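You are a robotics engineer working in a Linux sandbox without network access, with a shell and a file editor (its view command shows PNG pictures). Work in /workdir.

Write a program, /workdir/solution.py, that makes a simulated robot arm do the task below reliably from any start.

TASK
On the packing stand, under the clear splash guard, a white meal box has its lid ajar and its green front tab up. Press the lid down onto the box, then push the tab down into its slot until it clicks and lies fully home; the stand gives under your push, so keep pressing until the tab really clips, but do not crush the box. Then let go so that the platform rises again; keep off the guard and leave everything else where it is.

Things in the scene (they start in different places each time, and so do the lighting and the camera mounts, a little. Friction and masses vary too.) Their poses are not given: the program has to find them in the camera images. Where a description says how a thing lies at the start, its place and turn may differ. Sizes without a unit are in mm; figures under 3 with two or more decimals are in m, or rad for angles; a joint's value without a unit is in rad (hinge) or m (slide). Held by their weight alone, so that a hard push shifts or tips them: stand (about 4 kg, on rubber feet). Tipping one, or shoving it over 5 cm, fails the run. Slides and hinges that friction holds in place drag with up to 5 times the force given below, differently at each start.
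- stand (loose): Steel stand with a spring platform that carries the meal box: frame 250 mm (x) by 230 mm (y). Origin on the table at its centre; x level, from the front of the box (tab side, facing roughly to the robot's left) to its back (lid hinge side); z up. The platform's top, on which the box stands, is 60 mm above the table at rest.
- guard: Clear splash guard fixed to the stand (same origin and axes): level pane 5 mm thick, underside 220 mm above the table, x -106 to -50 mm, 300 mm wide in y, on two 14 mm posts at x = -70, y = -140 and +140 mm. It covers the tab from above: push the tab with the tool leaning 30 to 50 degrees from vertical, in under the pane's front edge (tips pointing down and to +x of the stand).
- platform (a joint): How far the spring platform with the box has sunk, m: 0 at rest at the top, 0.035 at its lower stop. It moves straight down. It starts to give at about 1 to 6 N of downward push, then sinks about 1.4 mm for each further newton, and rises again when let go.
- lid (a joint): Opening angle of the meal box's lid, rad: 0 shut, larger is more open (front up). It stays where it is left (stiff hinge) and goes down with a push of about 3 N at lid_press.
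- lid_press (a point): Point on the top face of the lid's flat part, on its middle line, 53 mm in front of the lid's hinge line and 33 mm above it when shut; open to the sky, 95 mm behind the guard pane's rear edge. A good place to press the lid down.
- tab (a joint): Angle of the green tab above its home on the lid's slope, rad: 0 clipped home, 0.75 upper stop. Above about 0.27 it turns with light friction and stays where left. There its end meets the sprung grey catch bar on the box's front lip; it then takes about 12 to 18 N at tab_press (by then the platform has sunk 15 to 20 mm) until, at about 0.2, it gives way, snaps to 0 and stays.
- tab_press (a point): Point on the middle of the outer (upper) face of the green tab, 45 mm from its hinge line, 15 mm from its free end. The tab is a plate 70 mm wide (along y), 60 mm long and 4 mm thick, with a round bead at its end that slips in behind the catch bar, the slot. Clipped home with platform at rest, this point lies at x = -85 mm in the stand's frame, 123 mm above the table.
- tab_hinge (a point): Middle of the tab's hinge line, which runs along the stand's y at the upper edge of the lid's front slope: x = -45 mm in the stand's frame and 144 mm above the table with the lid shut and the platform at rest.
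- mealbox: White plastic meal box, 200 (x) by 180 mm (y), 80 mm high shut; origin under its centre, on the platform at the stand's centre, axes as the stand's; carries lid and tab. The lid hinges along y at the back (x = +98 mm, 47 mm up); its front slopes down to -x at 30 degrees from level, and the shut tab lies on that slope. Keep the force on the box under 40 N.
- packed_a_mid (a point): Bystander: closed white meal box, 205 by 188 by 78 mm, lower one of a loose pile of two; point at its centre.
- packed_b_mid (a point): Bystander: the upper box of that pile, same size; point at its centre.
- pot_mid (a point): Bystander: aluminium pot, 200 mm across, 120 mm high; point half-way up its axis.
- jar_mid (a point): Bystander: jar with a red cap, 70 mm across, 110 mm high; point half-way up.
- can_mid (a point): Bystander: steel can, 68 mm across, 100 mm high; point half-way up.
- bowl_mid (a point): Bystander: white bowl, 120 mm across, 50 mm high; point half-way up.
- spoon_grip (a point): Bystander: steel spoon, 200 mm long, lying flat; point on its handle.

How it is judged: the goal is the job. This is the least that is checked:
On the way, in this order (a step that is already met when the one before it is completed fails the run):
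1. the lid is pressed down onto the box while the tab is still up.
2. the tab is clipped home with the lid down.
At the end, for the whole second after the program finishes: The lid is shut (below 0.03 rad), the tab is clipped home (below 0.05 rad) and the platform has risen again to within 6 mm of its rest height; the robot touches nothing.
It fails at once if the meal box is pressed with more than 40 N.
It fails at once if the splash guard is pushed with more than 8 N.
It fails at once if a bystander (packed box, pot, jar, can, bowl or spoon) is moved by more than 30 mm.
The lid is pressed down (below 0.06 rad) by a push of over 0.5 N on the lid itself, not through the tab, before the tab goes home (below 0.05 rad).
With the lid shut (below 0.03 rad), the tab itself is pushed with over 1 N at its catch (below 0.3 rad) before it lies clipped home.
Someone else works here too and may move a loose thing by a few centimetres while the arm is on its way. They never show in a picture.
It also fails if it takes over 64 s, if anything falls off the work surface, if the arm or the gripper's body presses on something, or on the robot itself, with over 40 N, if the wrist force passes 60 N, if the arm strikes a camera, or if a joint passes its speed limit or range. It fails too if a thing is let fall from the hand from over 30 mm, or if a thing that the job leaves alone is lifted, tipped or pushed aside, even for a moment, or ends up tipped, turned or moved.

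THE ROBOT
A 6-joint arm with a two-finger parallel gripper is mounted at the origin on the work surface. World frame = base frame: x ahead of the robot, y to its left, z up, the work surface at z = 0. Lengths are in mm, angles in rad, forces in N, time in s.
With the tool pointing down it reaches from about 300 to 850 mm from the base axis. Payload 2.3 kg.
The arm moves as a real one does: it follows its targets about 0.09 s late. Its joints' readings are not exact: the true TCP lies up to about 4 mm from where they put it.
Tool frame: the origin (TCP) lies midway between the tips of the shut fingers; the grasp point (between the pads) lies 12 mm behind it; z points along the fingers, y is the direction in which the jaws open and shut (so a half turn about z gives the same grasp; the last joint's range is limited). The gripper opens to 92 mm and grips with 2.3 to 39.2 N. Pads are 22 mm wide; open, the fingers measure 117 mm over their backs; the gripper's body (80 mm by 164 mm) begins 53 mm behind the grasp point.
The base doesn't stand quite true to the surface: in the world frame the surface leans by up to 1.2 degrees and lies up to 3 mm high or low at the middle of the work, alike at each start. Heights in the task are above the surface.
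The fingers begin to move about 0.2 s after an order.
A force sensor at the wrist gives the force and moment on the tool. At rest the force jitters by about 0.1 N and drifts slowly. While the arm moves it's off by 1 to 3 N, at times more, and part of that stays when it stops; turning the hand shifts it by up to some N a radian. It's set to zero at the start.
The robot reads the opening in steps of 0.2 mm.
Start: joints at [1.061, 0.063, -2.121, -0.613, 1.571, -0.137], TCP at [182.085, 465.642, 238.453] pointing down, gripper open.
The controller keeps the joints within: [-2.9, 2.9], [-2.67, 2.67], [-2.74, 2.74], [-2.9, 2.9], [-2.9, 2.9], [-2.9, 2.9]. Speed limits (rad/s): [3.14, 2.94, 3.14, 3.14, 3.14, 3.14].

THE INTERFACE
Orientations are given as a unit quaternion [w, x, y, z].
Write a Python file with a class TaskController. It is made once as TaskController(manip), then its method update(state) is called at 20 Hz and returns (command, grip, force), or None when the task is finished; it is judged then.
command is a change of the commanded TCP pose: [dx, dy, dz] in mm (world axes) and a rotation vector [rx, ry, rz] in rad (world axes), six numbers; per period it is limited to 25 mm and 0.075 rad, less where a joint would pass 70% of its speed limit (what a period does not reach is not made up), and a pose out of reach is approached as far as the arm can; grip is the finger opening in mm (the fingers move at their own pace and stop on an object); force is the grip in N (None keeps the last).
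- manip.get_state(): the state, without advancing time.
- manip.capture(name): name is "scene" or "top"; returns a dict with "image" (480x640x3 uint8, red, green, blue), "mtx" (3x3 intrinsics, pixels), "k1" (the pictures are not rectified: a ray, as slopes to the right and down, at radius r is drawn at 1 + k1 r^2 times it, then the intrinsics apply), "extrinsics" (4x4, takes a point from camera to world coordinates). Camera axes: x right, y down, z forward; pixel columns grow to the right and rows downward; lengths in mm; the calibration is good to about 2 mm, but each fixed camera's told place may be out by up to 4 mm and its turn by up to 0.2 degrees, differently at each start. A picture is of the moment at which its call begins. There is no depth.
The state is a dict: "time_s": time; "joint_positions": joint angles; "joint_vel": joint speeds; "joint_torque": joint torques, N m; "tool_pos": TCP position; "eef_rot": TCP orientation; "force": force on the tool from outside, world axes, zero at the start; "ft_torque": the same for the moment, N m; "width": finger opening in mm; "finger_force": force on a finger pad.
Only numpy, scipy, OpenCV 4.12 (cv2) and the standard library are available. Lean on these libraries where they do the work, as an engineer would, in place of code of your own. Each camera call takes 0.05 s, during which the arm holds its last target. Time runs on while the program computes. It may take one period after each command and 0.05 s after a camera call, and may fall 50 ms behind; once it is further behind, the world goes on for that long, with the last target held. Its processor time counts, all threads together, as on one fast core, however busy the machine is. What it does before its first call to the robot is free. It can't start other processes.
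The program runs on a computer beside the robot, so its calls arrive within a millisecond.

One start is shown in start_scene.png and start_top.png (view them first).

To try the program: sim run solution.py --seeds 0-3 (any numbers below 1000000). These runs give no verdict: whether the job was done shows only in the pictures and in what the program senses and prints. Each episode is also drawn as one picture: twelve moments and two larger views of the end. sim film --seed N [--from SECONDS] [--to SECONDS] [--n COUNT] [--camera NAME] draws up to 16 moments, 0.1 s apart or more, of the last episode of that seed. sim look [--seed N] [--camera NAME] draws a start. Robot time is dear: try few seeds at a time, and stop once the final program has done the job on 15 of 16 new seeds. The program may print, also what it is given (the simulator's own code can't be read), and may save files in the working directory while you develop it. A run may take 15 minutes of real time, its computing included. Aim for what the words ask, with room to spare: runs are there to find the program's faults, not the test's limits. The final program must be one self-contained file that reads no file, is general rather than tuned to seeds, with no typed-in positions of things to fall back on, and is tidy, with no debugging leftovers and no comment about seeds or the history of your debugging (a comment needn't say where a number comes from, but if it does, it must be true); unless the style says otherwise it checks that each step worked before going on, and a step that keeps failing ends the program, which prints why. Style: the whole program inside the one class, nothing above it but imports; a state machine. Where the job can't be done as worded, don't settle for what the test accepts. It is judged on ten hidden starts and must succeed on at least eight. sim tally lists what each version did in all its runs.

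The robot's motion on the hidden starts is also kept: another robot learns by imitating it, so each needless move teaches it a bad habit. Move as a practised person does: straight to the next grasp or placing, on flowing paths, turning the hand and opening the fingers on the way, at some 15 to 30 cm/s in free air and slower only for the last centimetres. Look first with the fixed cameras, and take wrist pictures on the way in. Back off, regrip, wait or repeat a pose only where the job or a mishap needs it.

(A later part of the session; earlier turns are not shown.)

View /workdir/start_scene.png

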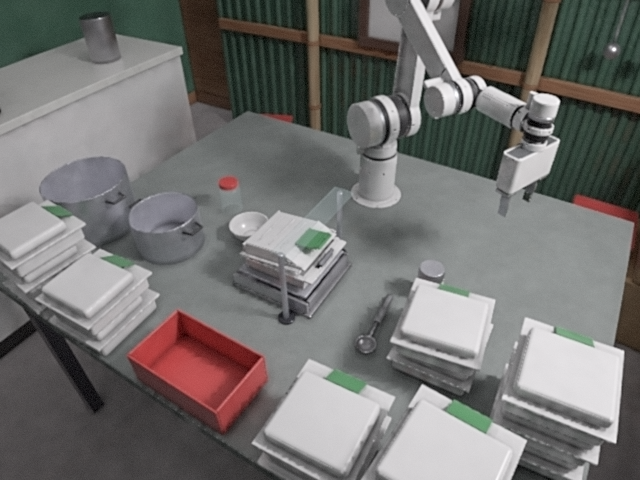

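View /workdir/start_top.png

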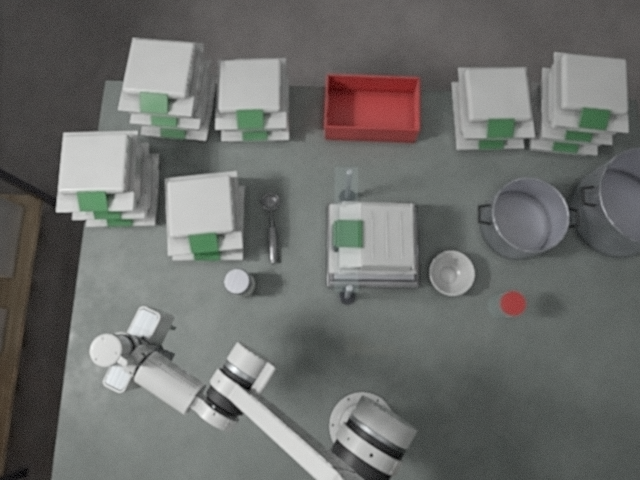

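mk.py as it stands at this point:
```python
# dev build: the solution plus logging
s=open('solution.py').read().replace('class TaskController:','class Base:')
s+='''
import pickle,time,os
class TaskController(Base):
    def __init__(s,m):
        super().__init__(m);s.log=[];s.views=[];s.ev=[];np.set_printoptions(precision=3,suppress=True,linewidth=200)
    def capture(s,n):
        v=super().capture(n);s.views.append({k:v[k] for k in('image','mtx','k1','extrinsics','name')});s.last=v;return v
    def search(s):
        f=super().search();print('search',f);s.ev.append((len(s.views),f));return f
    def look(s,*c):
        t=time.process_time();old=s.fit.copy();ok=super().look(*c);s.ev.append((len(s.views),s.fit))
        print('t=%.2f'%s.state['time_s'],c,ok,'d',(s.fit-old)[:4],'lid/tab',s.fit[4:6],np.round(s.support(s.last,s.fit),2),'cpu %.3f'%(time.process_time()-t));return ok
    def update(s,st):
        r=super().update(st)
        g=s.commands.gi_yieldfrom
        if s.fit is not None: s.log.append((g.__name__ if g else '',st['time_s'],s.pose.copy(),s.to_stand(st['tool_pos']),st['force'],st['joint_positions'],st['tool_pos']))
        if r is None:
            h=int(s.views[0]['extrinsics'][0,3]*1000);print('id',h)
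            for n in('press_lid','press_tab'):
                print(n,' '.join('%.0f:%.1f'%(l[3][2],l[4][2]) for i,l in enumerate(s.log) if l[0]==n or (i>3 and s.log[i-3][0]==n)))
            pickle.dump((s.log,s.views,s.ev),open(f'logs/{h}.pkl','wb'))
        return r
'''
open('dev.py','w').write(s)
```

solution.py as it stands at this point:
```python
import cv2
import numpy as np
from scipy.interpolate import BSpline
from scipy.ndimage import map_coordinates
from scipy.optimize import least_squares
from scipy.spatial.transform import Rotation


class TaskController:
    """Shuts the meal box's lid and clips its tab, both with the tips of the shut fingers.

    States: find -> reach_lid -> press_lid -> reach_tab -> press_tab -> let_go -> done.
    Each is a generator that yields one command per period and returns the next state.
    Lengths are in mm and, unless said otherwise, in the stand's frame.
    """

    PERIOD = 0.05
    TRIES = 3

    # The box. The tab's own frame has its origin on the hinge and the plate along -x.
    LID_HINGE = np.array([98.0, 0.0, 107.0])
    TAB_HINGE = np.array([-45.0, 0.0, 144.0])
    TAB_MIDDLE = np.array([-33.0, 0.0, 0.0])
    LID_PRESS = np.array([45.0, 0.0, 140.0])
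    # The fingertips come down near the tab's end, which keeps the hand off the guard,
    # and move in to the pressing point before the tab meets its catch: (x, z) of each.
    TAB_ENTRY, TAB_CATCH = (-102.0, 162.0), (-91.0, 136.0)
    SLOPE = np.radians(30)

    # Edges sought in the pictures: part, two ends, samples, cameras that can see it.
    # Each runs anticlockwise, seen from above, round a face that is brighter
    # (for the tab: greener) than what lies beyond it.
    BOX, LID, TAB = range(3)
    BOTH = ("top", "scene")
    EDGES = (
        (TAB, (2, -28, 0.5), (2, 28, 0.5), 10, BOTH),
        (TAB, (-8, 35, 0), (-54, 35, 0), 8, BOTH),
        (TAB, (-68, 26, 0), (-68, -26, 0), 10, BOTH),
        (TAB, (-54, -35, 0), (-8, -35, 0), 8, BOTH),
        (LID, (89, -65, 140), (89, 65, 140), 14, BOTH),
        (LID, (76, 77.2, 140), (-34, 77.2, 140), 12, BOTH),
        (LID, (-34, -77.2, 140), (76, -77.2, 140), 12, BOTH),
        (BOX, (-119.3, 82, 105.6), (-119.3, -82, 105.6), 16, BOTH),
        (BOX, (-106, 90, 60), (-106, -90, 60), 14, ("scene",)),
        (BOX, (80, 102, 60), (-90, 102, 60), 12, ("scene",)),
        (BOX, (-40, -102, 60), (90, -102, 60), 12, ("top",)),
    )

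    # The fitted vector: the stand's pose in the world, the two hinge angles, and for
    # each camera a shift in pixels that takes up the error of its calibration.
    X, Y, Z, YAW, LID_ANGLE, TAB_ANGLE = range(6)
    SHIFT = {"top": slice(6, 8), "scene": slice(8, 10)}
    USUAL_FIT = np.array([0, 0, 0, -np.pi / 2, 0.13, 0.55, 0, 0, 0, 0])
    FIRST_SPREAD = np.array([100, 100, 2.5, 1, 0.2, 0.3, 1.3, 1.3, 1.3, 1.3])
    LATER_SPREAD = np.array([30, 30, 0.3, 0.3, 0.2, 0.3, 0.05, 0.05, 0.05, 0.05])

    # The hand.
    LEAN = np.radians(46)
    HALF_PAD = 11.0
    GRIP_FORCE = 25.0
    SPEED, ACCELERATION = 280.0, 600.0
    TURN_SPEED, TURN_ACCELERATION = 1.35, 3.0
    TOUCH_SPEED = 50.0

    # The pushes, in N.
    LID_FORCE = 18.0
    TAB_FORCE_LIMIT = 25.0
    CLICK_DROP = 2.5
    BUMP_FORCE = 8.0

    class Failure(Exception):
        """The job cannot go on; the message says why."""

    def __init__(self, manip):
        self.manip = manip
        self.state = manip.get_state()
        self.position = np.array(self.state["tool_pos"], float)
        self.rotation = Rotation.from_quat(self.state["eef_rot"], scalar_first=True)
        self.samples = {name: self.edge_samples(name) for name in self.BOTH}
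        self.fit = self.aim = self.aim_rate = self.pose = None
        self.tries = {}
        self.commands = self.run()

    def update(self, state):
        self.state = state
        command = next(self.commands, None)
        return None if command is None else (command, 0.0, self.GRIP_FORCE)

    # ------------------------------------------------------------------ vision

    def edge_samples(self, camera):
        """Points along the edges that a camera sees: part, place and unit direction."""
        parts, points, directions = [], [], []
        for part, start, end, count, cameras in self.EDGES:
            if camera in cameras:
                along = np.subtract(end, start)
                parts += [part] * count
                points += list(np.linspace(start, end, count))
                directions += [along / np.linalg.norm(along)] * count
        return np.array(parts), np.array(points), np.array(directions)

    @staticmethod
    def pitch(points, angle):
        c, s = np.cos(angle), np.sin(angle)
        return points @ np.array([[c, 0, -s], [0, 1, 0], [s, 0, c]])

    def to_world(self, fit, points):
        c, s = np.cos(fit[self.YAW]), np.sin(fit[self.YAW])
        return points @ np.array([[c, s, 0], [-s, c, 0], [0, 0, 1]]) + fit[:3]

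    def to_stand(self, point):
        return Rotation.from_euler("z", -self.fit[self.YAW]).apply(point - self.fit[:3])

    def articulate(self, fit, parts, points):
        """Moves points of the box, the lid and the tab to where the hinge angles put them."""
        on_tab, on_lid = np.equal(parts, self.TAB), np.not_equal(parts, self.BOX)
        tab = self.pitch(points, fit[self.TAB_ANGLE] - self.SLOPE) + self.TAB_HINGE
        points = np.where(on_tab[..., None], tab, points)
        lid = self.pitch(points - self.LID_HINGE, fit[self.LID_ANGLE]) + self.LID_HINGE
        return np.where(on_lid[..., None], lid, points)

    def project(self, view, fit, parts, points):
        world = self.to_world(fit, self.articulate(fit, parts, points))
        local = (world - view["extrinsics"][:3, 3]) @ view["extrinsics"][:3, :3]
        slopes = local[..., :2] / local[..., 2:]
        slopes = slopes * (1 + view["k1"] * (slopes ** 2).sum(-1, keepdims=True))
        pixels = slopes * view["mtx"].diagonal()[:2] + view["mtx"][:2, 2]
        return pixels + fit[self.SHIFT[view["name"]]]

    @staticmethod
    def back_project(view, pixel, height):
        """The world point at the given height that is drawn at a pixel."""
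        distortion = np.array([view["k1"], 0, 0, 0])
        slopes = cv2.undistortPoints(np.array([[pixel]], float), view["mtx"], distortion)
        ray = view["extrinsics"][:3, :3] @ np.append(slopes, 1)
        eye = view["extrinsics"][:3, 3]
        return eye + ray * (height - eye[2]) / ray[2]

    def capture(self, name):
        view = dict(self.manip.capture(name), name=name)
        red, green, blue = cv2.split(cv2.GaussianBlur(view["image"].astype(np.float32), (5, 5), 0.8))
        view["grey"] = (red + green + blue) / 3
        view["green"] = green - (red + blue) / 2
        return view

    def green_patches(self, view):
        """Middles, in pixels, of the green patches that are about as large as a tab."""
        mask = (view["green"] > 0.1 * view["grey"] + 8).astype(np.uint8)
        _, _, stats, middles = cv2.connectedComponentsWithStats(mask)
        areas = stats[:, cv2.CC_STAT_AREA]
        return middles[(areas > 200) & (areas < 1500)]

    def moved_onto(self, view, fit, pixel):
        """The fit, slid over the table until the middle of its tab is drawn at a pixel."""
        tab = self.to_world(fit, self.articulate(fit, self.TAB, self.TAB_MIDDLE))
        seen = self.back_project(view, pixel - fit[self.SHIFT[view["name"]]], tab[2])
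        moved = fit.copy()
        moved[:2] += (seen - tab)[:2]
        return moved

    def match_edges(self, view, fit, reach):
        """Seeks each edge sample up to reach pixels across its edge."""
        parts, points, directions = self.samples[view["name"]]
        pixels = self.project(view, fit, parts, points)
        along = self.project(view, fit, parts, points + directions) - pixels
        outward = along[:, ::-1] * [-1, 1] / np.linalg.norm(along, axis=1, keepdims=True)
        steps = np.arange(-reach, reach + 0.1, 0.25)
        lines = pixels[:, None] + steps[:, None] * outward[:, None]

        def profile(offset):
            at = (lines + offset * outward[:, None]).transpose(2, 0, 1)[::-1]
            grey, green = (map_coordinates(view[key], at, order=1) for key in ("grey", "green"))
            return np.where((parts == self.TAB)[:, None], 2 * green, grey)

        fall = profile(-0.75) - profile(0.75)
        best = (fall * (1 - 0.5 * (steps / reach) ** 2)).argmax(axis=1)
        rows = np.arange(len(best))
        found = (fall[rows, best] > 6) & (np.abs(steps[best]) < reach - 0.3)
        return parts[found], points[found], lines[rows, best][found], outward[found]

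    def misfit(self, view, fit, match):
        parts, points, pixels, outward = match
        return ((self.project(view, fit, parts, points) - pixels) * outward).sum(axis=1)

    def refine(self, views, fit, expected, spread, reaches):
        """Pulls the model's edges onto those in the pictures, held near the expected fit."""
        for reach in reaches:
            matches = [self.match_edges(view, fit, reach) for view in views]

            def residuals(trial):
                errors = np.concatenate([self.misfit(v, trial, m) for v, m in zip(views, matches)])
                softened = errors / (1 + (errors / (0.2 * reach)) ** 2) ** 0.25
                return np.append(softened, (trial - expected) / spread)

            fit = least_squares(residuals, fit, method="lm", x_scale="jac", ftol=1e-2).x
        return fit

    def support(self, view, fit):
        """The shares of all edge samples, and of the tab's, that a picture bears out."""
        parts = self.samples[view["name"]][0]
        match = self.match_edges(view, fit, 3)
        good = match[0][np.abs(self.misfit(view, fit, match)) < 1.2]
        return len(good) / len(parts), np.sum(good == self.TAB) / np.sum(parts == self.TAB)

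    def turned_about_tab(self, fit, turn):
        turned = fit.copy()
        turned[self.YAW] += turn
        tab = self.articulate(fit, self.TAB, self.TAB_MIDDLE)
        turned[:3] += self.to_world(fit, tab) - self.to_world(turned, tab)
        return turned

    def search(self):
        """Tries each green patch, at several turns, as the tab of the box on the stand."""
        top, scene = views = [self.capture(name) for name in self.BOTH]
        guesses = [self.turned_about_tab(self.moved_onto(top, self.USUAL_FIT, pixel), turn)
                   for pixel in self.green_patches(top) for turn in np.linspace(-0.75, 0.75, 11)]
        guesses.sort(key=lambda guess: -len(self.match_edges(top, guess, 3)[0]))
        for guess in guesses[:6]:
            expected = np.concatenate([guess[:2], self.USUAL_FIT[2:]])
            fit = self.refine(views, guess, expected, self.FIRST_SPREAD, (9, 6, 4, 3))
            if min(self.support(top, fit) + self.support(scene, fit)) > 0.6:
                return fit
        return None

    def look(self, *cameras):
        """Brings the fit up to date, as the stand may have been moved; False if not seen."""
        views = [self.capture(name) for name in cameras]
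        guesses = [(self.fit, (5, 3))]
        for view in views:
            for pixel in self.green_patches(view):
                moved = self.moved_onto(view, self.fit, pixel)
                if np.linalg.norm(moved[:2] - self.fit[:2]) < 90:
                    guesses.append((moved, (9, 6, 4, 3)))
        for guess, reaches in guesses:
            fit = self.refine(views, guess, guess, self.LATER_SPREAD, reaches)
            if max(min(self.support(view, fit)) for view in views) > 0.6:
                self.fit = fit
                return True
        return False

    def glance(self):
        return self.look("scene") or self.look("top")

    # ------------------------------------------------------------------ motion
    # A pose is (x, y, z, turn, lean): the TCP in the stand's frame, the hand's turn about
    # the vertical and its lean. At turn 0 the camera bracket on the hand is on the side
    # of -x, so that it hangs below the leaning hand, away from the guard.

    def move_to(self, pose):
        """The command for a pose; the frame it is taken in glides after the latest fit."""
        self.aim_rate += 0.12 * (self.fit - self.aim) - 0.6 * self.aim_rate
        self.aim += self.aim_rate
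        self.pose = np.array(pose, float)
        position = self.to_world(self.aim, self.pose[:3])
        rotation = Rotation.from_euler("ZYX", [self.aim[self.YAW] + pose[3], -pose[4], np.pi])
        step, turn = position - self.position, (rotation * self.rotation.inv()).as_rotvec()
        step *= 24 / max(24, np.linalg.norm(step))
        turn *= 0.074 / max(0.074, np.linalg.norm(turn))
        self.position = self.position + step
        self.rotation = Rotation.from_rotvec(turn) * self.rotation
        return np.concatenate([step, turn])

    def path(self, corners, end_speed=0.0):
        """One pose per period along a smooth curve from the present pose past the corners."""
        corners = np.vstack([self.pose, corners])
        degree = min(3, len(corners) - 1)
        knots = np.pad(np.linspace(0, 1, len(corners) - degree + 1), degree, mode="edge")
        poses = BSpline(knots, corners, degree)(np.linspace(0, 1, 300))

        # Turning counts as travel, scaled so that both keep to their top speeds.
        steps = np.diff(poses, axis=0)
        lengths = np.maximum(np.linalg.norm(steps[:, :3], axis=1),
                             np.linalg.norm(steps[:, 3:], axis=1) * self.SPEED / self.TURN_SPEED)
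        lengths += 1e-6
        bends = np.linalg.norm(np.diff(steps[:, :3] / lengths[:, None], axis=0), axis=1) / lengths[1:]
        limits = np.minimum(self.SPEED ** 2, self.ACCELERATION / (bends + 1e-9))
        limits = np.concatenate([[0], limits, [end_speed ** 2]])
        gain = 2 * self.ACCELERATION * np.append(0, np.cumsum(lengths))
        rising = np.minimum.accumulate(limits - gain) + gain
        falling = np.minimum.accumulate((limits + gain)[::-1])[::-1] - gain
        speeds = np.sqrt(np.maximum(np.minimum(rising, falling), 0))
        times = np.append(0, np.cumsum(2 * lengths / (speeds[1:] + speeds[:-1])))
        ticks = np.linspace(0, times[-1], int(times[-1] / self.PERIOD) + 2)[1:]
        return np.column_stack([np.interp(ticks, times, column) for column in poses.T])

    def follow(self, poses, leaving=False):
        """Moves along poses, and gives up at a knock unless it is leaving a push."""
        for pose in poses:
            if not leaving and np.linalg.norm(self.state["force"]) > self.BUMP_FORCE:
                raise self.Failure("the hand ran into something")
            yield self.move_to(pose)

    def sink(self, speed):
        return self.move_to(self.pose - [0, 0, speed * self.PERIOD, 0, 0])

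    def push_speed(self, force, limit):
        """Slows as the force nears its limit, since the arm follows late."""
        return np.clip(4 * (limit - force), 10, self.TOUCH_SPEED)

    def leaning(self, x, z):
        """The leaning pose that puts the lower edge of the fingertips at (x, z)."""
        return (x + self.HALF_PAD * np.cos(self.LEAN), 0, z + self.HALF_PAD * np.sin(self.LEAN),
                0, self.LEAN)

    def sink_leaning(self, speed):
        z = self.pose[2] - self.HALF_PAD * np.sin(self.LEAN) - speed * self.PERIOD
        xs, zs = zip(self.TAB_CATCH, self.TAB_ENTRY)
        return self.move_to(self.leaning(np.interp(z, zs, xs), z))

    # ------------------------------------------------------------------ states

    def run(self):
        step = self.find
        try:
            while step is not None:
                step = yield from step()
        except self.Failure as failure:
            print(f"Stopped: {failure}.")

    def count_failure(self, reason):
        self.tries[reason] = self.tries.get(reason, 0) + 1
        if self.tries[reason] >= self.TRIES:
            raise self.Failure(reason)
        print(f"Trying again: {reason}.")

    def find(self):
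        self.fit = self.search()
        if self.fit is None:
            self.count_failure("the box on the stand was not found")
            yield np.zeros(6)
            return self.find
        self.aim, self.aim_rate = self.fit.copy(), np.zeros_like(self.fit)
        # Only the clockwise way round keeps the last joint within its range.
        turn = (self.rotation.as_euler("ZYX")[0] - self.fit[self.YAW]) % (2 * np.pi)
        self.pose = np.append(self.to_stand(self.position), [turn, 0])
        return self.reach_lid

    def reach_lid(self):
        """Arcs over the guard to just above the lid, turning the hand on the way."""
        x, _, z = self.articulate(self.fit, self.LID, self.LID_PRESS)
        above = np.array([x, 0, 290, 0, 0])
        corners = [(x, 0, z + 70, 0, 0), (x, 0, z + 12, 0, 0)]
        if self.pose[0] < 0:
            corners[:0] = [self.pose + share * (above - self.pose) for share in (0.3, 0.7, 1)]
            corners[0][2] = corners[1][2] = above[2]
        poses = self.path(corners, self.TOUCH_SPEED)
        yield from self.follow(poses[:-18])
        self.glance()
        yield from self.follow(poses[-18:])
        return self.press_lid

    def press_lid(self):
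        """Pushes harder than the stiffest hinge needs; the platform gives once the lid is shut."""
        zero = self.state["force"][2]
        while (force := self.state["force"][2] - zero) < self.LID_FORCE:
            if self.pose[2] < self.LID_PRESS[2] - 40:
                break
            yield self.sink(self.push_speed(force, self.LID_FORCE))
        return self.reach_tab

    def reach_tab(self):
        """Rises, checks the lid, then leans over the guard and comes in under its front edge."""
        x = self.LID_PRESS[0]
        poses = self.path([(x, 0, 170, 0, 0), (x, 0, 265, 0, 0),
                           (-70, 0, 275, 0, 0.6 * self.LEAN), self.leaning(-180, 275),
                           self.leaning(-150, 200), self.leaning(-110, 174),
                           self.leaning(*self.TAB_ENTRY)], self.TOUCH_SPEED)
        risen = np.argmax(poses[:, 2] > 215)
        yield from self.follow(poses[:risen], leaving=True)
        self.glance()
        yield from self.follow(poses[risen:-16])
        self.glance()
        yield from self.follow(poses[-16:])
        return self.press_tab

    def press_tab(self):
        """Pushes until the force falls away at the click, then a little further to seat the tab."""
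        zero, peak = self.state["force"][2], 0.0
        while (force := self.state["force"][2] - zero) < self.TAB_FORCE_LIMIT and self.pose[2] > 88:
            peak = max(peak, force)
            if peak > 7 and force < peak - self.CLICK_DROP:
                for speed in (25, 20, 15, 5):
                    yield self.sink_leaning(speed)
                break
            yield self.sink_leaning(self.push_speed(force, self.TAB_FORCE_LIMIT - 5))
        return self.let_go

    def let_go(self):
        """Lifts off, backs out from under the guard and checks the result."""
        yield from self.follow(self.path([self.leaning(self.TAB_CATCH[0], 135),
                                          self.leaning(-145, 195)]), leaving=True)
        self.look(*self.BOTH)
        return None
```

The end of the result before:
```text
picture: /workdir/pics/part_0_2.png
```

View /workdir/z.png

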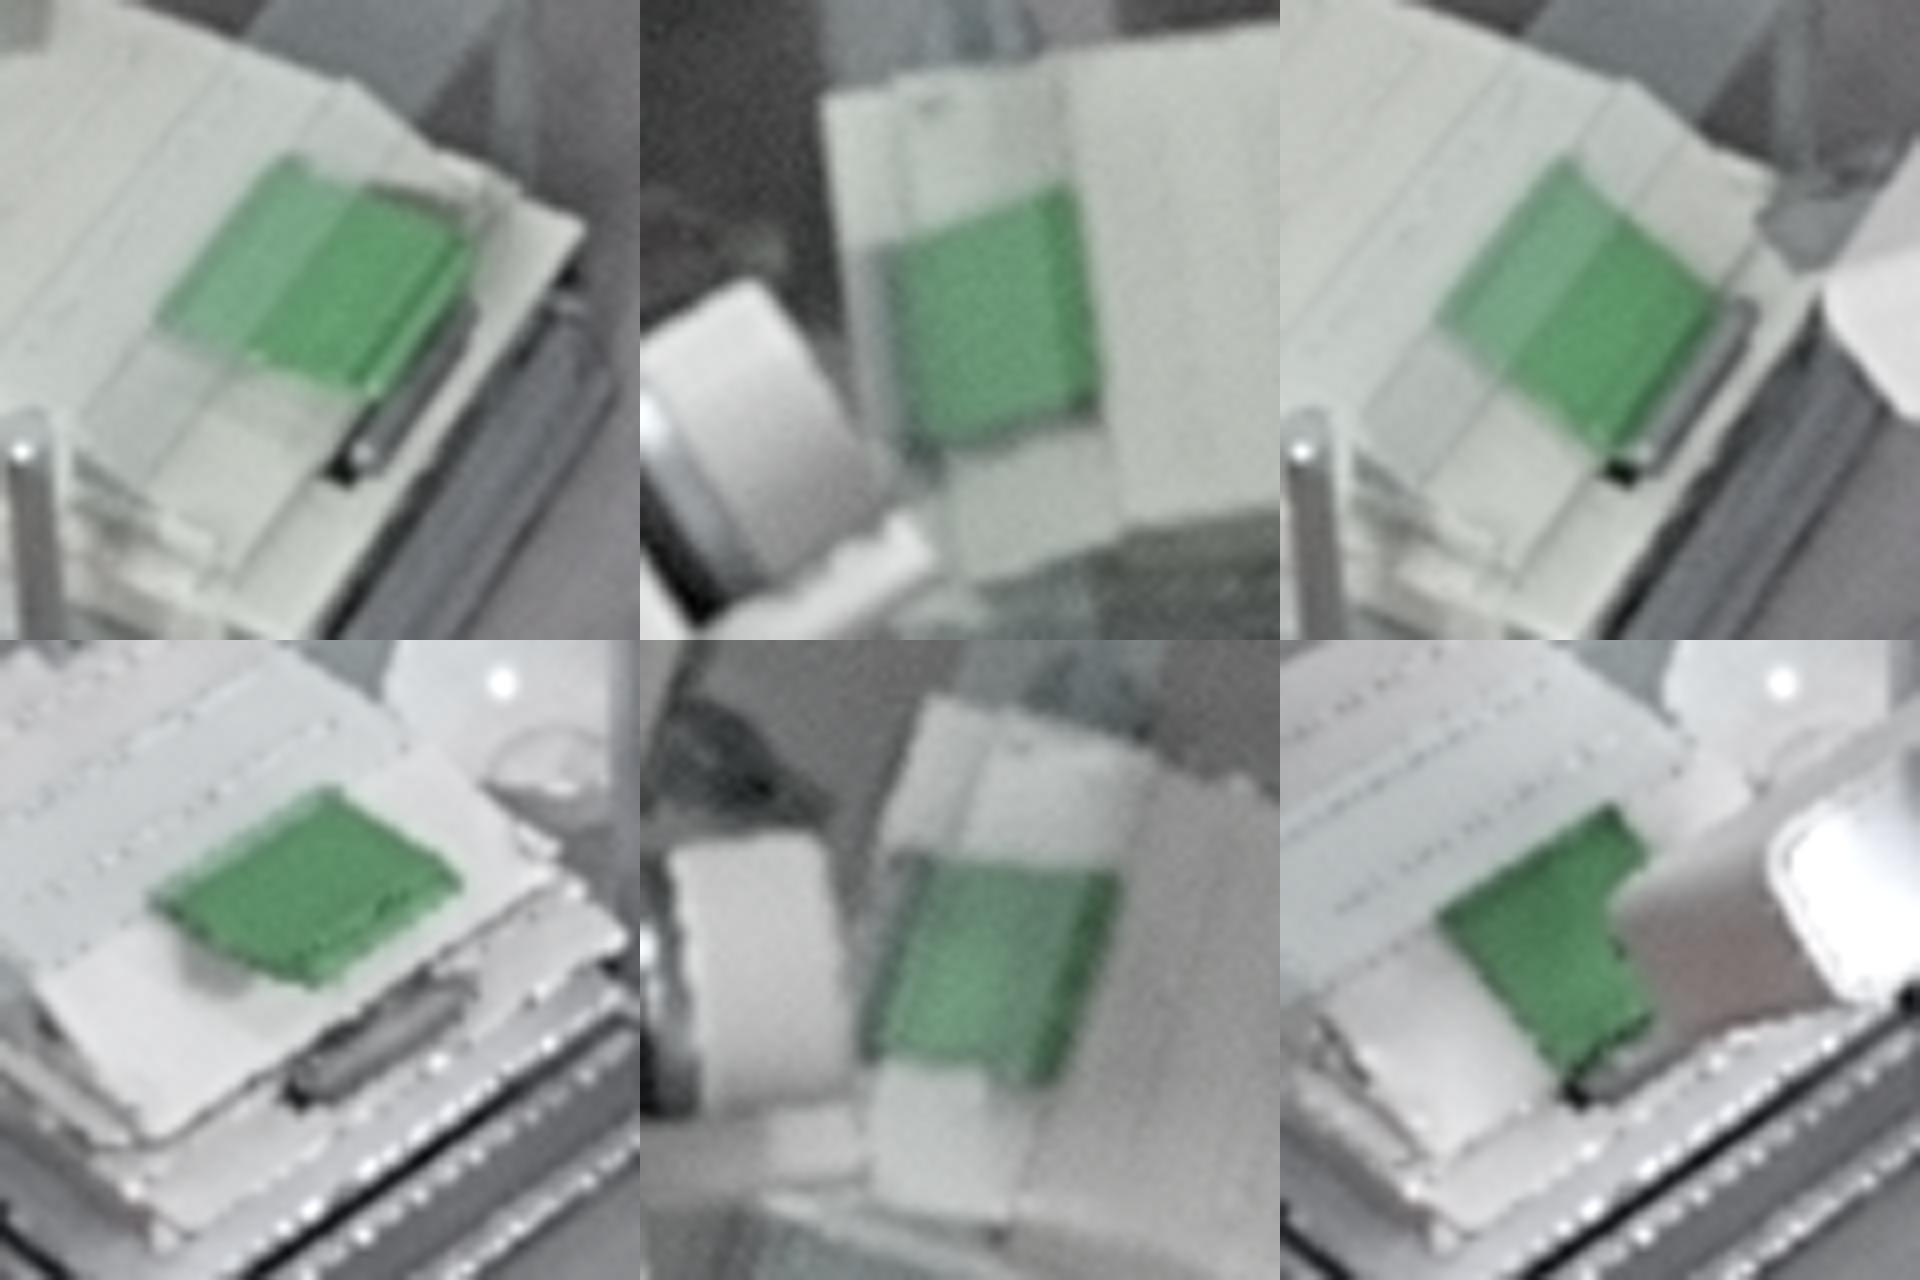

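```bash
cd /workdir; python3 - <<'E'
s=open('solution.py').read()
s=s.replace("import cv2\n","from collections import deque\n\nimport cv2\n",1)
s=s.replace("    TURN_SPEED, TURN_ACCELERATION = 1.35, 3.0\n","    TURN_SPEED = 1.35\n")
s=s.replace("    TOUCH_SPEED = 50.0\n","    TOUCH_SPEED = 50.0\n    GIVE_RATE, GIVE_LIMIT = 0.04, 4.0  # sideways yield in a push: mm per N and period, mm\n")
s=s.replace("    BUMP_FORCE = 8.0\n","""    BUMP_FORCE = 8.0

    # What the pictures must show for a step to count as done.
    LID_SHUT, TAB_HOME, PLATFORM_UP = 0.03, 0.1, 5.0
""")
s=s.replace("LATER_SPREAD = np.array([30, 30, 0.3, 0.3, 0.2, 0.3, 0.05, 0.05, 0.05, 0.05])","""LATER_SPREAD = np.array([30, 30, 0.3, 0.3, 0.2, 0.3, 0.05, 0.05, 0.05, 0.05])
    FINAL_SPREAD = np.array([30, 30, 5, 0.3, 0.2, 0.3, 0.05, 0.05, 0.05, 0.05])""")
s=s.replace("        self.tries = {}\n","        self.forces = deque(maxlen=5)\n        self.tries = {}\n")
s=s.replace("        self.state = state\n","        self.state = state\n        self.forces.append(state[\"force\"])\n")
a=s.index("    def look(self");b=s.index("    # ------------------------------------------------------------------ motion")
s=s[:a]+'''    def look(self, camera):
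        """Brings the fit up to date, as the stand may have been moved; False if not seen."""
        view = self.capture(camera)
        guesses = [(self.fit, (6, 3))]
        for pixel in self.green_patches(view):
            moved = self.moved_onto(view, self.fit, pixel)
            if np.linalg.norm(moved[:2] - self.fit[:2]) < 90:
                guesses += [(self.turned_about_tab(moved, turn), (9, 6, 4, 3))
                            for turn in (0, -0.15, 0.15)]
        for guess, reaches in guesses:
            fit = self.refine([view], guess, guess, self.LATER_SPREAD, reaches)
            if min(self.support(view, fit)) > self.ENOUGH_SUPPORT:
                self.fit = fit
                return True
        return False

    def glance(self):
        return self.look("scene") or self.look("top")

    def inspect(self):
        """The better of two fits, from the tab at home and at its catch; None if neither holds."""
        views = [self.capture(name) for name in self.BOTH]
        results = []
        for angle in (0.0, 0.3):
            guess = self.fit.copy()
            guess[self.TAB_ANGLE] = angle
            fit = self.refine(views, guess, guess, self.FINAL_SPREAD, (5, 3))
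            results.append((np.array([self.support(view, fit) for view in views]), fit))
        support, fit = max(results, key=lambda result: result[0].sum())
        return fit if support.min(axis=1).max() > self.ENOUGH_SUPPORT else None

'''+s[b:]
s=s.replace("self.support(scene, fit)) > 0.6","self.support(scene, fit)) > self.ENOUGH_SUPPORT")
s=s.replace("\n    # The hand.\n","    ENOUGH_SUPPORT = 0.6\n\n    # The hand.\n")
a=s.index("    def sink(self");b=s.index("    def leaning(self")
s=s[:a]+'''    def push(self, pose_at, limit, depth, clicks=False):
        """Pushes down along pose_at(sunk) until the force, the depth or a click ends it.

        The fingertips grip what they touch, so the hand yields to sideways force.
        """
        zero = np.median(self.forces, axis=0)
        to_stand = Rotation.from_euler("z", -self.fit[self.YAW])
        give, sunk, peak, seated = np.zeros(5), 0.0, 0.0, None
        while sunk < depth and (seated is None or sunk < seated):
            force = to_stand.apply(self.state["force"] - zero)
            if force[2] > limit:
                break
            peak = max(peak, force[2])
            if clicks and seated is None and peak > 7 and force[2] < peak - self.CLICK_DROP:
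                seated = sunk + self.SEATING
            # The arm follows late, so the push slows as the force nears its limit.
            sunk += self.PERIOD * np.clip(3.5 * (limit - force[2]), 12, self.TOUCH_SPEED)
            give[:2] = np.clip(give[:2] + self.GIVE_RATE * force[:2],
                               -self.GIVE_LIMIT, self.GIVE_LIMIT)
            yield self.move_to(pose_at(sunk) + give)

'''+s[b:]
s=s.replace("    CLICK_DROP = 2.5\n","    CLICK_DROP = 2.5\n    SEATING = 3.0  # mm pushed on after the click\n")
a=s.index("    def sink_leaning");b=s.index("    # ------------------------------------------------------------------ states")
s=s[:a]+s[b:]
a=s.index("    def reach_lid")
s=s[:a]+'''    def reach_lid(self):
        """Arcs over the guard to just above the lid, turning the hand on the way."""
        x, _, z = self.articulate(self.fit, self.LID, self.LID_PRESS)
        above = np.array([x, 0, 290, 0, 0])
        corners = [(x, 0, z + 70, 0, 0), (x, 0, z + 12, 0, 0)]
        if self.pose[0] < 0:
            corners[:0] = [self.pose + share * (above - self.pose) for share in (0.3, 0.7, 1)]
            corners[0][2] = corners[1][2] = above[2]
        poses = self.path(corners, self.TOUCH_SPEED)
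        yield from self.follow(poses[:-16])
        if not self.glance():
            yield from self.find_again()
        yield from self.follow(poses[-16:])
        return self.press_lid

    def find_again(self):
        """Holds still until the box is seen again."""
        while True:
            for _ in range(6):
                yield self.move_to(self.pose)
            if self.glance():
                return
            self.count_failure("the box is out of sight")

    def press_lid(self):
        """Pushes along the lid's arc, harder than a stiff hinge needs, as the platform gives too."""
        start = self.pose.copy()
        shut_x, _, shut_z = self.LID_PRESS

        def pose_at(sunk):
            z = start[2] - sunk
            return np.array([np.interp(z, [shut_z - 8, start[2] - 12], [shut_x, start[0]]), 0, z, 0, 0])

        yield from self.push(pose_at, self.LID_FORCE, start[2] - shut_z + self.PLATFORM_TRAVEL)
        self.fit[self.LID_ANGLE] = 0.0
        return self.reach_tab

    def tab_approach(self):
        """The corners of the way down in front of the guard and in under its edge."""
        return [self.leaning(-150, 200), self.leaning(-110, 174), self.leaning(*self.TAB_ENTRY)]

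    def reach_tab(self):
        """Rises and checks the lid, then leans over the guard and comes in to the tab."""
        x = self.LID_PRESS[0]
        corners = [(x, 0, 170, 0, 0), (x, 0, 265, 0, 0), (-70, 0, 275, 0, 0.6 * self.LEAN),
                   self.leaning(-180, 275)]
        poses = self.path(corners + self.tab_approach(), self.TOUCH_SPEED)
        risen = np.argmax(poses[:, 2] > 225)
        yield from self.follow(poses[:risen], leaving=True)
        if not self.glance():
            yield from self.find_again()
        if self.fit[self.LID_ANGLE] > self.LID_SHUT:
            self.count_failure("the lid did not shut")
            return self.reach_lid
        in_front = np.argmin(poses[:, 0]) - 3
        yield from self.follow(poses[risen:in_front])
        self.glance()
        yield from self.follow(poses[in_front:])
        return self.press_tab

    def press_tab(self):
        """Pushes until the force falls away at the click, then a little further to seat the tab."""
        xs, zs = zip(self.TAB_CATCH, self.TAB_ENTRY)

        def pose_at(sunk):
            return self.leaning(np.interp(zs[1] - sunk, zs, xs), zs[1] - sunk)

        yield from self.push(pose_at, self.TAB_FORCE_LIMIT,
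                             zs[1] - self.TAB_HOME_Z + self.PLATFORM_TRAVEL, clicks=True)
        return self.let_go

    def let_go(self):
        """Lifts off and backs out from under the guard, far enough for the cameras to see."""
        corners = [self.leaning(self.TAB_CATCH[0], 138), self.leaning(-150, 185),
                   self.leaning(-160, 260)]
        yield from self.follow(self.path(corners), leaving=True)
        for _ in range(2):
            yield self.move_to(self.pose)
        return self.check

    def check(self):
        """Ends the job if all is as it should be, or else goes back to the step that is not."""
        result = self.inspect()
        if result is None:
            self.count_failure("the result cannot be seen")
            yield from self.find_again()
            return self.check
        if result[self.LID_ANGLE] > self.LID_SHUT:
            self.count_failure("the lid did not stay shut")
            self.fit = result
            return self.reach_lid
        if result[self.TAB_ANGLE] > self.TAB_HOME:
            self.count_failure("the tab did not clip")
            self.fit = result
            yield from self.follow(self.path(self.tab_approach(), self.TOUCH_SPEED))
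            return self.press_tab
        if result[self.Z] < self.fit[self.Z] - self.PLATFORM_UP:
            self.count_failure("the platform has not risen")
            yield from self.follow([self.pose] * 10)
            return self.check
        print("Done: the lid is shut, the tab is home and the platform is up.")
        return None
'''
s=s.replace("    SLOPE = np.radians(30)\n","    TAB_HOME_Z = 123.0\n    SLOPE = np.radians(30)\n    PLATFORM_TRAVEL = 35.0\n")
s=s.replace("TAB_FORCE_LIMIT = 25.0","TAB_FORCE_LIMIT = 24.0")
s=s.replace("press_tab -> let_go -> done.","press_tab -> let_go -> check.")
open('solution.py','w').write(s)
m=open('mk.py').read()
m=m.replace("    def update(s,st):","    def inspect(s):\n        f=super().inspect();print('inspect',None if f is None else ((f-s.fit)[:4],f[4:6],np.round(s.support(s.last,f),2)));s.ev.append((len(s.views),s.fit if f is None else f));return f\n    def update(s,st):")
m=m.replace("s.ev.append((len(s.views),s.fit))","s.ev.append((len(s.views),s.fit.copy()))").replace("s.ev.append((len(s.views),f))","s.ev.append((len(s.views),None if f is None else f.copy()))")
m=m.replace("st['tool_pos']))\n","st['tool_pos'],st['eef_rot'],s.fit.copy()))\n")
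m=m.replace("'%.0f:%.1f'%(l[3][2],l[4][2])","'%.0f:%.0f(%.0f)'%(l[3][2],l[4][2],np.hypot(*l[4][:2]))")
open('mk.py','w').write(m)
E
python3 mk.py; rm logs/*; sim run dev.py --seeds 2-5
```

```text
seed 2: ran (14.7 s)
  peaks (forces smoothed over 0.04 s; joint_speed as a share of its limit): {'wrist_N': 18.27, 'joint_speed': 0.38}
  printed:
    search [567.126 -57.134   0.624  -1.769   0.138   0.561   0.542  -0.949   1.008  -0.432]
    t=2.60 ('scene',) True d [-0.041 -0.159 -0.012  0.002] lid/tab [0.138 0.556] [0.92 1.  ] cpu 0.065
    t=5.90 ('scene',) True d [-0.409 -0.038 -0.009 -0.   ] lid/tab [0.016 0.575] [0.94 1.  ] cpu 0.051
    t=6.85 ('scene',) True d [-0.081  0.072 -0.011  0.   ] lid/tab [0.016 0.578] [0.87 1.  ] cpu 0.060
    inspect (array([ 0.114, -0.554, -0.611, -0.   ]), array([0.016, 0.222]), array([0.92, 1.  ]))
    Trying again: the tab did not clip.
    inspect (array([-0.057, -0.4  , -0.611,  0.002]), array([ 0.03, -0.05]), array([0.82, 0.72]))
    Done: the lid is shut, the tab is home and the platform is up.
    id 187387
    press_lid 164:-0(1) 160:-0(0) 158:-0(0) 156:1(0) 155:0(1) 153:1(0) 150:1(1) 148:1(0) 145:4(4) 142:6(7) 140:7(8) 137:8(6) 135:8(6) 134:9(6) 132:10(6) 131:11(5) 129:11(4) 128:12(4) 127:12(4) 126:13(4) 125:13(4) 124:14(5) 124:14(4) 123:14(4) 122:15(3) 122:15(3) 121:15(3) 121:15(3) 121:15(3) 120:16(3) 120:16(3) 119:16(3) 119:17(3) 118:17(2) 118:17(3) 117:18(3) 117:18(3) 116:18(2) 116:18(1)
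    press_tab 173:-1(0) 170:-1(0) 168:-0(1) 166:-0(1) 164:-0(1) 162:0(1) 160:1(0) 157:3(3) 155:4(2) 152:3(2) 150:3(3) 147:3(4) 145:3(4) 142:3(3) 139:7(1) 137:4(1) 135:6(2) 132:8(4) 130:9(3) 128:9(2) 173:-1(0) 170:-0(1) 168:-0(0) 166:1(0) 165:0(1) 162:1(0) 160:0(0) 157:-0(0) 154:0(0) 151:0(1) 149:-0(1) 146:1(0) 144:-0(1) 142:6(2) 139:3(3) 137:6(4) 135:7(6) 132:8(6) 130:10(7) 128:11(7) 126:13(7) 124:14(7) 122:15(7) 120:16(7) 119:16(6) 118:16(7) 117:11(5) 116:23(6) 114:12(2) 112:12(3) 111:14(3) 110:14(2)
seed 3: ran (32.6 s)
  peaks (forces smoothed over 0.04 s; joint_speed as a share of its limit): {'wrist_N': 24.57, 'joint_speed': 0.4}
  printed:
    search [565.963 -85.289  -0.478  -1.858   0.147   0.48    0.966   0.35    0.634  -0.022]
    t=2.70 ('scene',) True d [0.143 0.214 0.015 0.   ] lid/tab [0.149 0.477] [0.92 1.  ] cpu 0.081
    t=5.95 ('scene',) True d [ 0.044 -0.022  0.016  0.001] lid/tab [0.041 0.473] [0.93 1.  ] cpu 0.067
    Trying again: the lid did not shut.
    t=5.95 ('scene',) True d [ 0.036 -0.006  0.012  0.   ] lid/tab [0.042 0.479] [0.92 1.  ] cpu 0.066
    t=8.75 ('scene',) True d [-0.165  0.094  0.015 -0.001] lid/tab [0.025 0.451] [0.92 1.  ] cpu 0.071
    t=9.75 ('scene',) True d [0.269 0.024 0.006 0.002] lid/tab [0.026 0.45 ] [0.91 1.  ] cpu 0.053
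    inspect (array([-0.593, -0.95 , -1.288, -0.002]), array([ 0.034, -0.046]), array([0.8 , 0.61]))
    Trying again: the lid did not stay shut.
    t=14.10 ('scene',) True d [ 0.601 -0.39  -0.001 -0.014] lid/tab [0.033 0.193] [0.91 1.  ] cpu 0.113
    t=16.85 ('scene',) True d [-0.15  -0.137 -0.001 -0.002] lid/tab [0.029 0.211] [0.91 1.  ] cpu 0.064
    t=17.85 ('scene',) True d [ 0.281 -0.022 -0.008  0.005] lid/tab [0.03  0.219] [0.89 0.97] cpu 0.062
    inspect (array([-0.613,  0.63 ,  0.143,  0.011]), array([ 0.036, -0.057]), array([0.79, 0.58]))
    Trying again: the lid did not stay shut.
    t=23.10 ('scene',) True d [ 0.434 -0.378 -0.005 -0.016] lid/tab [0.033 0.196] [0.92 1.  ] cpu 0.087
    t=25.95 ('scene',) True d [ 0.151 -0.133 -0.     0.001] lid/tab [0.03  0.211] [0.91 1.  ] cpu 0.074
    t=26.95 ('scene',) True d [-0.022 -0.034 -0.005  0.004] lid/tab [0.026 0.242] [0.88 0.97] cpu 0.044
    inspect (array([-0.648,  0.542, -0.057,  0.011]), array([ 0.035, -0.055]), array([0.79, 0.58]))
    Stopped: the lid did not stay shut.
    id 216787
    press_lid 164:-0(1) 161:-1(1) 158:-0(1) 157:-1(1) 155:-0(0) 153:-0(0) 151:-0(1) 148:5(1) 145:6(6) 143:8(9) 141:9(11) 139:11(10) 138:10(9) 137:11(8) 136:11(8) 135:12(8) 134:12(8) 134:13(7) 133:13(6) 132:13(6) 132:14(5) 131:14(4) 131:14(4) 130:15(4) 130:14(3) 130:14(3) 129:15(3) 128:15(3) 128:15(3) 127:15(3) 127:16(2) 126:16(2) 126:16(3) 125:16(3) 125:17(3) 124:17(3) 124:17(3) 123:17(3) 123:17(2) 154:-1(0) 150:-1(0) 147:-1(0) 147:-1(1) 147:-1(1) 146:-1(0) 144:-0(1) 142:2(1) 140:6(4) 137:8(6) 135:9(6) 133:11(7) 131:12(7) 130:12(7) 129:13(7) 128:13(7) 128:14(6) 127:14(5) 127:14(4) 126:15(4) 126:15(4) 125:16(3) 125:16(3) 124:16(3) 124:16(3) 123:17(3) 123:17(3) 122:17(3) 122:18(2) 121:18(2) 121:18(2) 120:18(2) 120:18(1) 158:-1(0) 154:-1(1) 152:-1(1) 150:-0(1) 149:0(0) 147:0(1) 145:-0(1) 142:-0(1) 140:6(5) 137:8(5) 135:10(6) 133:11(6) 131:11(6) 131:12(6) 130:13(6) 129:13(5) 129:14(4) 128:14(4) 128:14(4) 128:15(5) 127:15(4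) 127:15(3) 126:15(3) 126:15(3) 125:16(3) 125:17(3) 124:17(3) 124:17(2) 124:17(1) 158:-0(0) 154:-1(0) 152:-0(1) 150:-0(0) 149:-0(1) 147:-0(0) 145:-0(0) 142:-0(0) 140:6(4) 137:8(5) 135:10(6) 133:11(6) 132:12(6) 131:13(6) 130:13(5) 129:13(5) 129:14(5) 129:14(5) 128:14(4) 128:14(4) 127:15(4) 127:15(4) 127:15(3) 126:16(3) 126:16(3) 125:16(3) 125:16(2) 124:17(2) 124:17(2) 123:17(1) 123:17(1)
    press_tab 173:-1(1) 170:-2(1) 168:-1(1) 166:-1(0) 164:-0(0) 162:-0(0) 160:-0(1) 157:-1(0) 154:3(3) 152:3(4) 150:3(4) 147:3(4) 145:3(5) 142:2(4) 140:5(4) 137:8(5) 135:9(5) 133:11(6) 130:12(6) 128:14(6) 126:14(6) 125:15(6) 123:15(6) 122:15(6) 120:10(5) 119:16(5) 117:14(3) 115:13(2) 114:13(3) 173:-1(1) 171:-1(1) 168:-0(0) 166:-0(1) 164:-0(0) 162:-0(0) 160:-0(0) 157:-0(0) 154:-0(0) 151:-1(0) 149:-1(0) 147:0(1) 144:-0(0) 142:-0(1) 139:-1(1) 137:-0(0) 134:-1(1) 132:2(1) 130:6(4) 128:8(4) 125:10(5) 123:11(6) 121:12(6) 119:13(6) 117:15(7) 115:15(7) 114:17(7) 113:17(7) 112:17(6) 111:18(6) 110:19(6) 110:19(6) 109:19(6) 108:20(6) 108:20(5) 107:20(4) 107:21(4) 106:21(4) 106:22(5) 105:22(5) 105:22(6) 104:23(6) 104:23(6) 103:23(6) 103:24(6) 102:23(5) 173:-0(1) 171:-0(1) 168:-1(0) 166:-1(1) 164:-1(0) 162:-0(0) 160:-1(0) 157:-1(0) 154:-1(1) 151:-1(1) 149:-0(1) 147:0(0) 144:-0(0) 142:-1(0) 139:-0(0) 137:-0(0) 134:-1(0) 132:-1(1) 130:6(4) 127:7(4) 125:10(5) 123:10(6) 121:12(6) 119:13(6) 117:15(6) 115:15(7) 114:16(7) 112:17(7) 111:17(7) 110:18(7) 110:19(6) 109:19(6) 108:20(5) 108:20(5) 107:20(5) 107:21(4) 106:21(4) 106:21(4) 106:22(4) 105:22(4) 104:23(5) 104:23(5) 103:23(5) 103:24(5) 102:24(5) 102:24(4)
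seed 4: ran (20.95 s)
  peaks (forces smoothed over 0.04 s; joint_speed as a share of its limit): {'wrist_N': 18.38, 'joint_speed': 0.44}
  printed:
    search [ 515.459 -103.47     1.165   -1.497    0.118    0.585   -0.258   -0.382   -0.279   -0.703]
    t=2.70 ('scene',) True d [ 0.326  0.183  0.013 -0.002] lid/tab [0.122 0.579] [0.85 1.  ] cpu 0.075
    t=5.70 ('scene',) True d [-0.694  0.372  0.018 -0.002] lid/tab [0.026 0.616] [0.84 1.  ] cpu 0.057
    t=6.70 ('scene',) True d [0.231 0.208 0.004 0.002] lid/tab [0.028 0.614] [0.87 1.  ] cpu 0.053
    inspect (array([-0.199, -1.237, -0.808,  0.006]), array([ 0.034, -0.038]), array([0.86, 0.97]))
    Trying again: the lid did not stay shut.
    t=11.30 ('scene',) True d [-0.126  0.23  -0.008 -0.008] lid/tab [ 0.037 -0.036] [0.87 0.97] cpu 0.048
    t=14.20 ('scene',) True d [-0.049  0.21  -0.005  0.001] lid/tab [ 0.038 -0.047] [0.88 1.  ] cpu 0.059
    Trying again: the lid did not shut.
    t=14.20 ('scene',) True d [ 0.032 -0.221 -0.007  0.001] lid/tab [ 0.04  -0.043] [0.89 1.  ] cpu 0.052
    t=16.95 ('scene',) True d [-0.072  0.16  -0.006 -0.001] lid/tab [ 0.037 -0.04 ] [0.85 0.97] cpu 0.072
    Trying again: the lid did not shut.
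    t=16.95 ('scene',) True d [-0.007 -0.089 -0.005  0.   ] lid/tab [ 0.041 -0.05 ] [0.87 1.  ] cpu 0.062
    t=19.60 ('scene',) True d [-0.079 -0.008 -0.004 -0.   ] lid/tab [ 0.036 -0.035] [0.87 1.  ] cpu 0.067
    Stopped: the lid did not shut.
    id 207802
    press_lid 163:-0(1) 159:-0(2) 157:-1(1) 155:0(1) 154:1(1) 152:0(1) 149:0(1) 147:-1(1) 144:7(4) 141:6(4) 138:6(6) 136:7(1) 135:9(4) 134:10(4) 132:11(4) 131:11(4) 130:12(4) 129:13(4) 128:14(4) 127:14(3) 127:14(3) 126:15(3) 126:15(2) 125:16(2) 125:16(2) 124:16(1) 124:17(2) 123:17(1) 123:17(2) 122:17(2) 122:18(2) 121:18(2) 121:18(2) 121:18(1) 157:-0(1) 153:-0(1) 150:-1(2) 149:-0(1) 148:1(1) 147:1(1) 145:-0(1) 142:0(1) 139:8(3) 137:9(4) 135:10(3) 133:11(4) 132:12(5) 131:12(5) 130:13(5) 129:14(5) 128:14(5) 128:15(4) 127:15(4) 127:15(4) 126:15(3) 126:16(3) 126:16(3) 125:17(3) 125:17(3) 124:17(3) 124:17(2) 123:17(3) 123:18(2) 122:18(2) 122:18(1) 122:18(1) 154:-1(1) 149:-1(1) 147:-0(1) 146:-0(1) 146:0(1) 146:-0(1) 144:0(1) 142:0(1) 139:8(3) 137:9(4) 135:10(4) 133:12(4) 131:12(5) 130:13(5) 130:14(5) 129:14(5) 128:14(5) 128:15(4) 127:15(4) 127:16(4) 126:16(3) 126:15(3) 125:16(3) 125:16(2) 125:17(2) 124:17(2) 124:17(2) 123:17(2) 123:18(2) 122:18(2) 122:19(0) 122:18(0) 154:-0(1) 149:-1(1) 147:-0(1) 146:0(1) 146:1(1) 146:0(1) 144:0(1) 142:-0(1) 139:9(3) 137:9(3) 135:10(3) 133:11(4) 132:11(5) 131:12(5) 130:13(4) 129:14(5) 128:14(5) 127:15(4) 127:15(4) 127:15(4) 126:16(4) 126:16(4) 125:16(3) 125:16(2) 124:17(2) 124:17(2) 124:18(1) 123:18(2) 123:18(0) 122:18(0)
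    press_tab 172:0(1) 169:-0(1) 166:-0(1) 165:-0(1) 163:-0(1) 162:-0(2) 160:7(6) 158:6(6) 156:6(7) 153:6(8) 151:6(7) 148:5(7) 145:5(8) 143:5(5) 140:6(3) 138:8(3) 136:8(4) 134:10(5) 131:11(6) 129:13(6) 127:13(6) 125:14(6) 123:16(5) 122:17(5) 121:17(5) 120:18(3) 119:18(3) 118:18(3) 117:17(5) 116:10(4) 115:14(5) 113:15(3) 111:16(4) 110:15(4)
seed 5: ran (22.65 s)
  peaks (forces smoothed over 0.04 s; joint_speed as a share of its limit): {'wrist_N': 21.79, 'joint_speed': 0.37}
  printed:
    search [ 623.792 -130.727    0.128   -1.207    0.133    0.559   -0.434    0.559   -0.98    -0.161]
    t=2.95 ('scene',) True d [ 0.228  0.288  0.004 -0.001] lid/tab [0.136 0.565] [0.87 1.  ] cpu 0.046
    t=6.25 ('scene',) True d [0.039 0.011 0.008 0.002] lid/tab [0.028 0.549] [0.86 1.  ] cpu 0.045
    t=7.20 ('scene',) True d [ 0.083 -0.022  0.008  0.   ] lid/tab [0.03  0.547] [0.89 1.  ] cpu 0.060
    inspect (array([-0.485, -0.671, -0.525,  0.001]), array([ 0.037, -0.092]), array([0.87, 1.  ]))
    Trying again: the lid did not stay shut.
    t=12.55 ('scene',) True d [-0.127  0.326 -0.002 -0.   ] lid/tab [ 0.041 -0.11 ] [0.86 1.  ] cpu 0.043
    t=15.45 ('scene',) True d [ 0.045  0.008 -0.001  0.002] lid/tab [ 0.04  -0.109] [0.84 1.  ] cpu 0.069
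    Trying again: the lid did not shut.
    t=15.45 ('scene',) True d [ 0.011  0.082 -0.004 -0.   ] lid/tab [ 0.042 -0.114] [0.85 1.  ] cpu 0.047
    t=18.45 ('scene',) True d [-0.009 -0.023 -0.002 -0.002] lid/tab [ 0.04  -0.103] [0.86 1.  ] cpu 0.063
    Trying again: the lid did not shut.
    t=18.45 ('scene',) True d [-0.083  0.061  0.     0.002] lid/tab [ 0.043 -0.121] [0.86 1.  ] cpu 0.045
    t=21.30 ('scene',) True d [ 0.028 -0.078  0.004 -0.   ] lid/tab [ 0.041 -0.108] [0.84 1.  ] cpu 0.071
    Stopped: the lid did not shut.
    id 194380
    press_lid 164:-1(1) 160:-1(1) 158:-1(0) 156:0(1) 155:0(1) 153:1(1) 150:1(1) 147:-0(1) 145:5(3) 142:7(5) 141:8(6) 139:9(4) 137:9(4) 136:10(3) 134:10(3) 133:11(4) 132:12(4) 130:12(4) 129:13(5) 128:13(5) 128:13(5) 127:13(6) 126:13(6) 126:14(5) 125:14(4) 125:15(4) 124:15(4) 124:16(3) 123:16(3) 123:16(3) 123:16(2) 122:16(2) 122:16(2) 121:16(2) 121:17(2) 120:17(1) 120:18(1) 119:17(1) 119:18(0) 157:-0(0) 154:-0(1) 151:-0(1) 150:0(1) 149:0(0) 147:0(1) 145:-0(1) 142:0(2) 140:6(0) 137:7(2) 135:8(2) 133:9(3) 132:11(4) 130:11(4) 129:12(5) 128:13(5) 128:13(5) 127:13(4) 126:13(4) 126:13(4) 126:14(3) 125:14(4) 125:15(3) 124:15(3) 124:15(3) 123:16(2) 123:16(3) 122:17(3) 122:17(3) 121:18(3) 121:17(1) 121:18(1) 155:-0(2) 151:-1(1) 149:-1(1) 149:0(1) 148:0(1) 147:0(1) 145:0(1) 142:0(1) 140:6(0) 137:6(1) 135:8(3) 133:9(4) 131:11(5) 130:12(5) 128:12(5) 128:13(5) 127:14(5) 126:14(4) 126:14(4) 125:15(4) 125:15(3) 124:15(3) 124:16(3) 123:16(3) 123:16(3) 122:17(3) 122:17(3) 121:17(2) 121:18(2) 121:17(2) 120:18(3) 120:18(2) 119:18(2) 119:19(2) 118:19(2) 118:19(1) 155:-1(1) 151:-0(1) 150:-0(1) 149:-0(1) 149:1(1) 147:1(1) 145:-0(1) 142:0(1) 140:6(0) 137:6(2) 135:8(2) 133:10(3) 132:11(4) 130:11(5) 129:12(5) 128:12(5) 127:13(5) 127:14(5) 126:14(4) 126:14(4) 125:15(4) 125:15(3) 124:15(3) 124:15(3) 124:16(3) 123:16(3) 123:16(2) 122:17(3) 122:17(2) 121:17(3) 121:18(3) 120:18(2) 120:18(1)
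    press_tab 170:-0(1) 168:-0(0) 166:-0(1) 165:-0(0) 164:0(1) 162:0(1) 160:0(1) 158:6(5) 156:7(6) 154:8(7) 151:9(8) 149:9(8) 146:9(9) 144:8(7) 141:8(4) 139:8(3) 137:8(2) 135:8(2) 133:10(2) 130:12(2) 128:13(4) 126:15(5) 124:16(5) 123:17(5) 122:17(4) 121:18(3) 120:19(3) 120:18(3) 119:19(3) 118:19(2) 118:19(2) 117:20(2) 117:21(2) 116:20(2) 115:21(2) 115:21(2) 115:21(2) 114:22(3) 114:21(1) 113:22(2) 113:22(1) 112:21(4) 112:19(8) 110:8(2) 109:13(3) 108:16(2) 106:19(3) 104:18(2)
seed 2 drawn, picture: /workdir/pics/film_15_2.png
seed 3 drawn, picture: /workdir/pics/film_15_3.png
seed 4 drawn, picture: /workdir/pics/film_15_4.png
seed 5 drawn, picture: /workdir/pics/film_15_5.png
4 run
```

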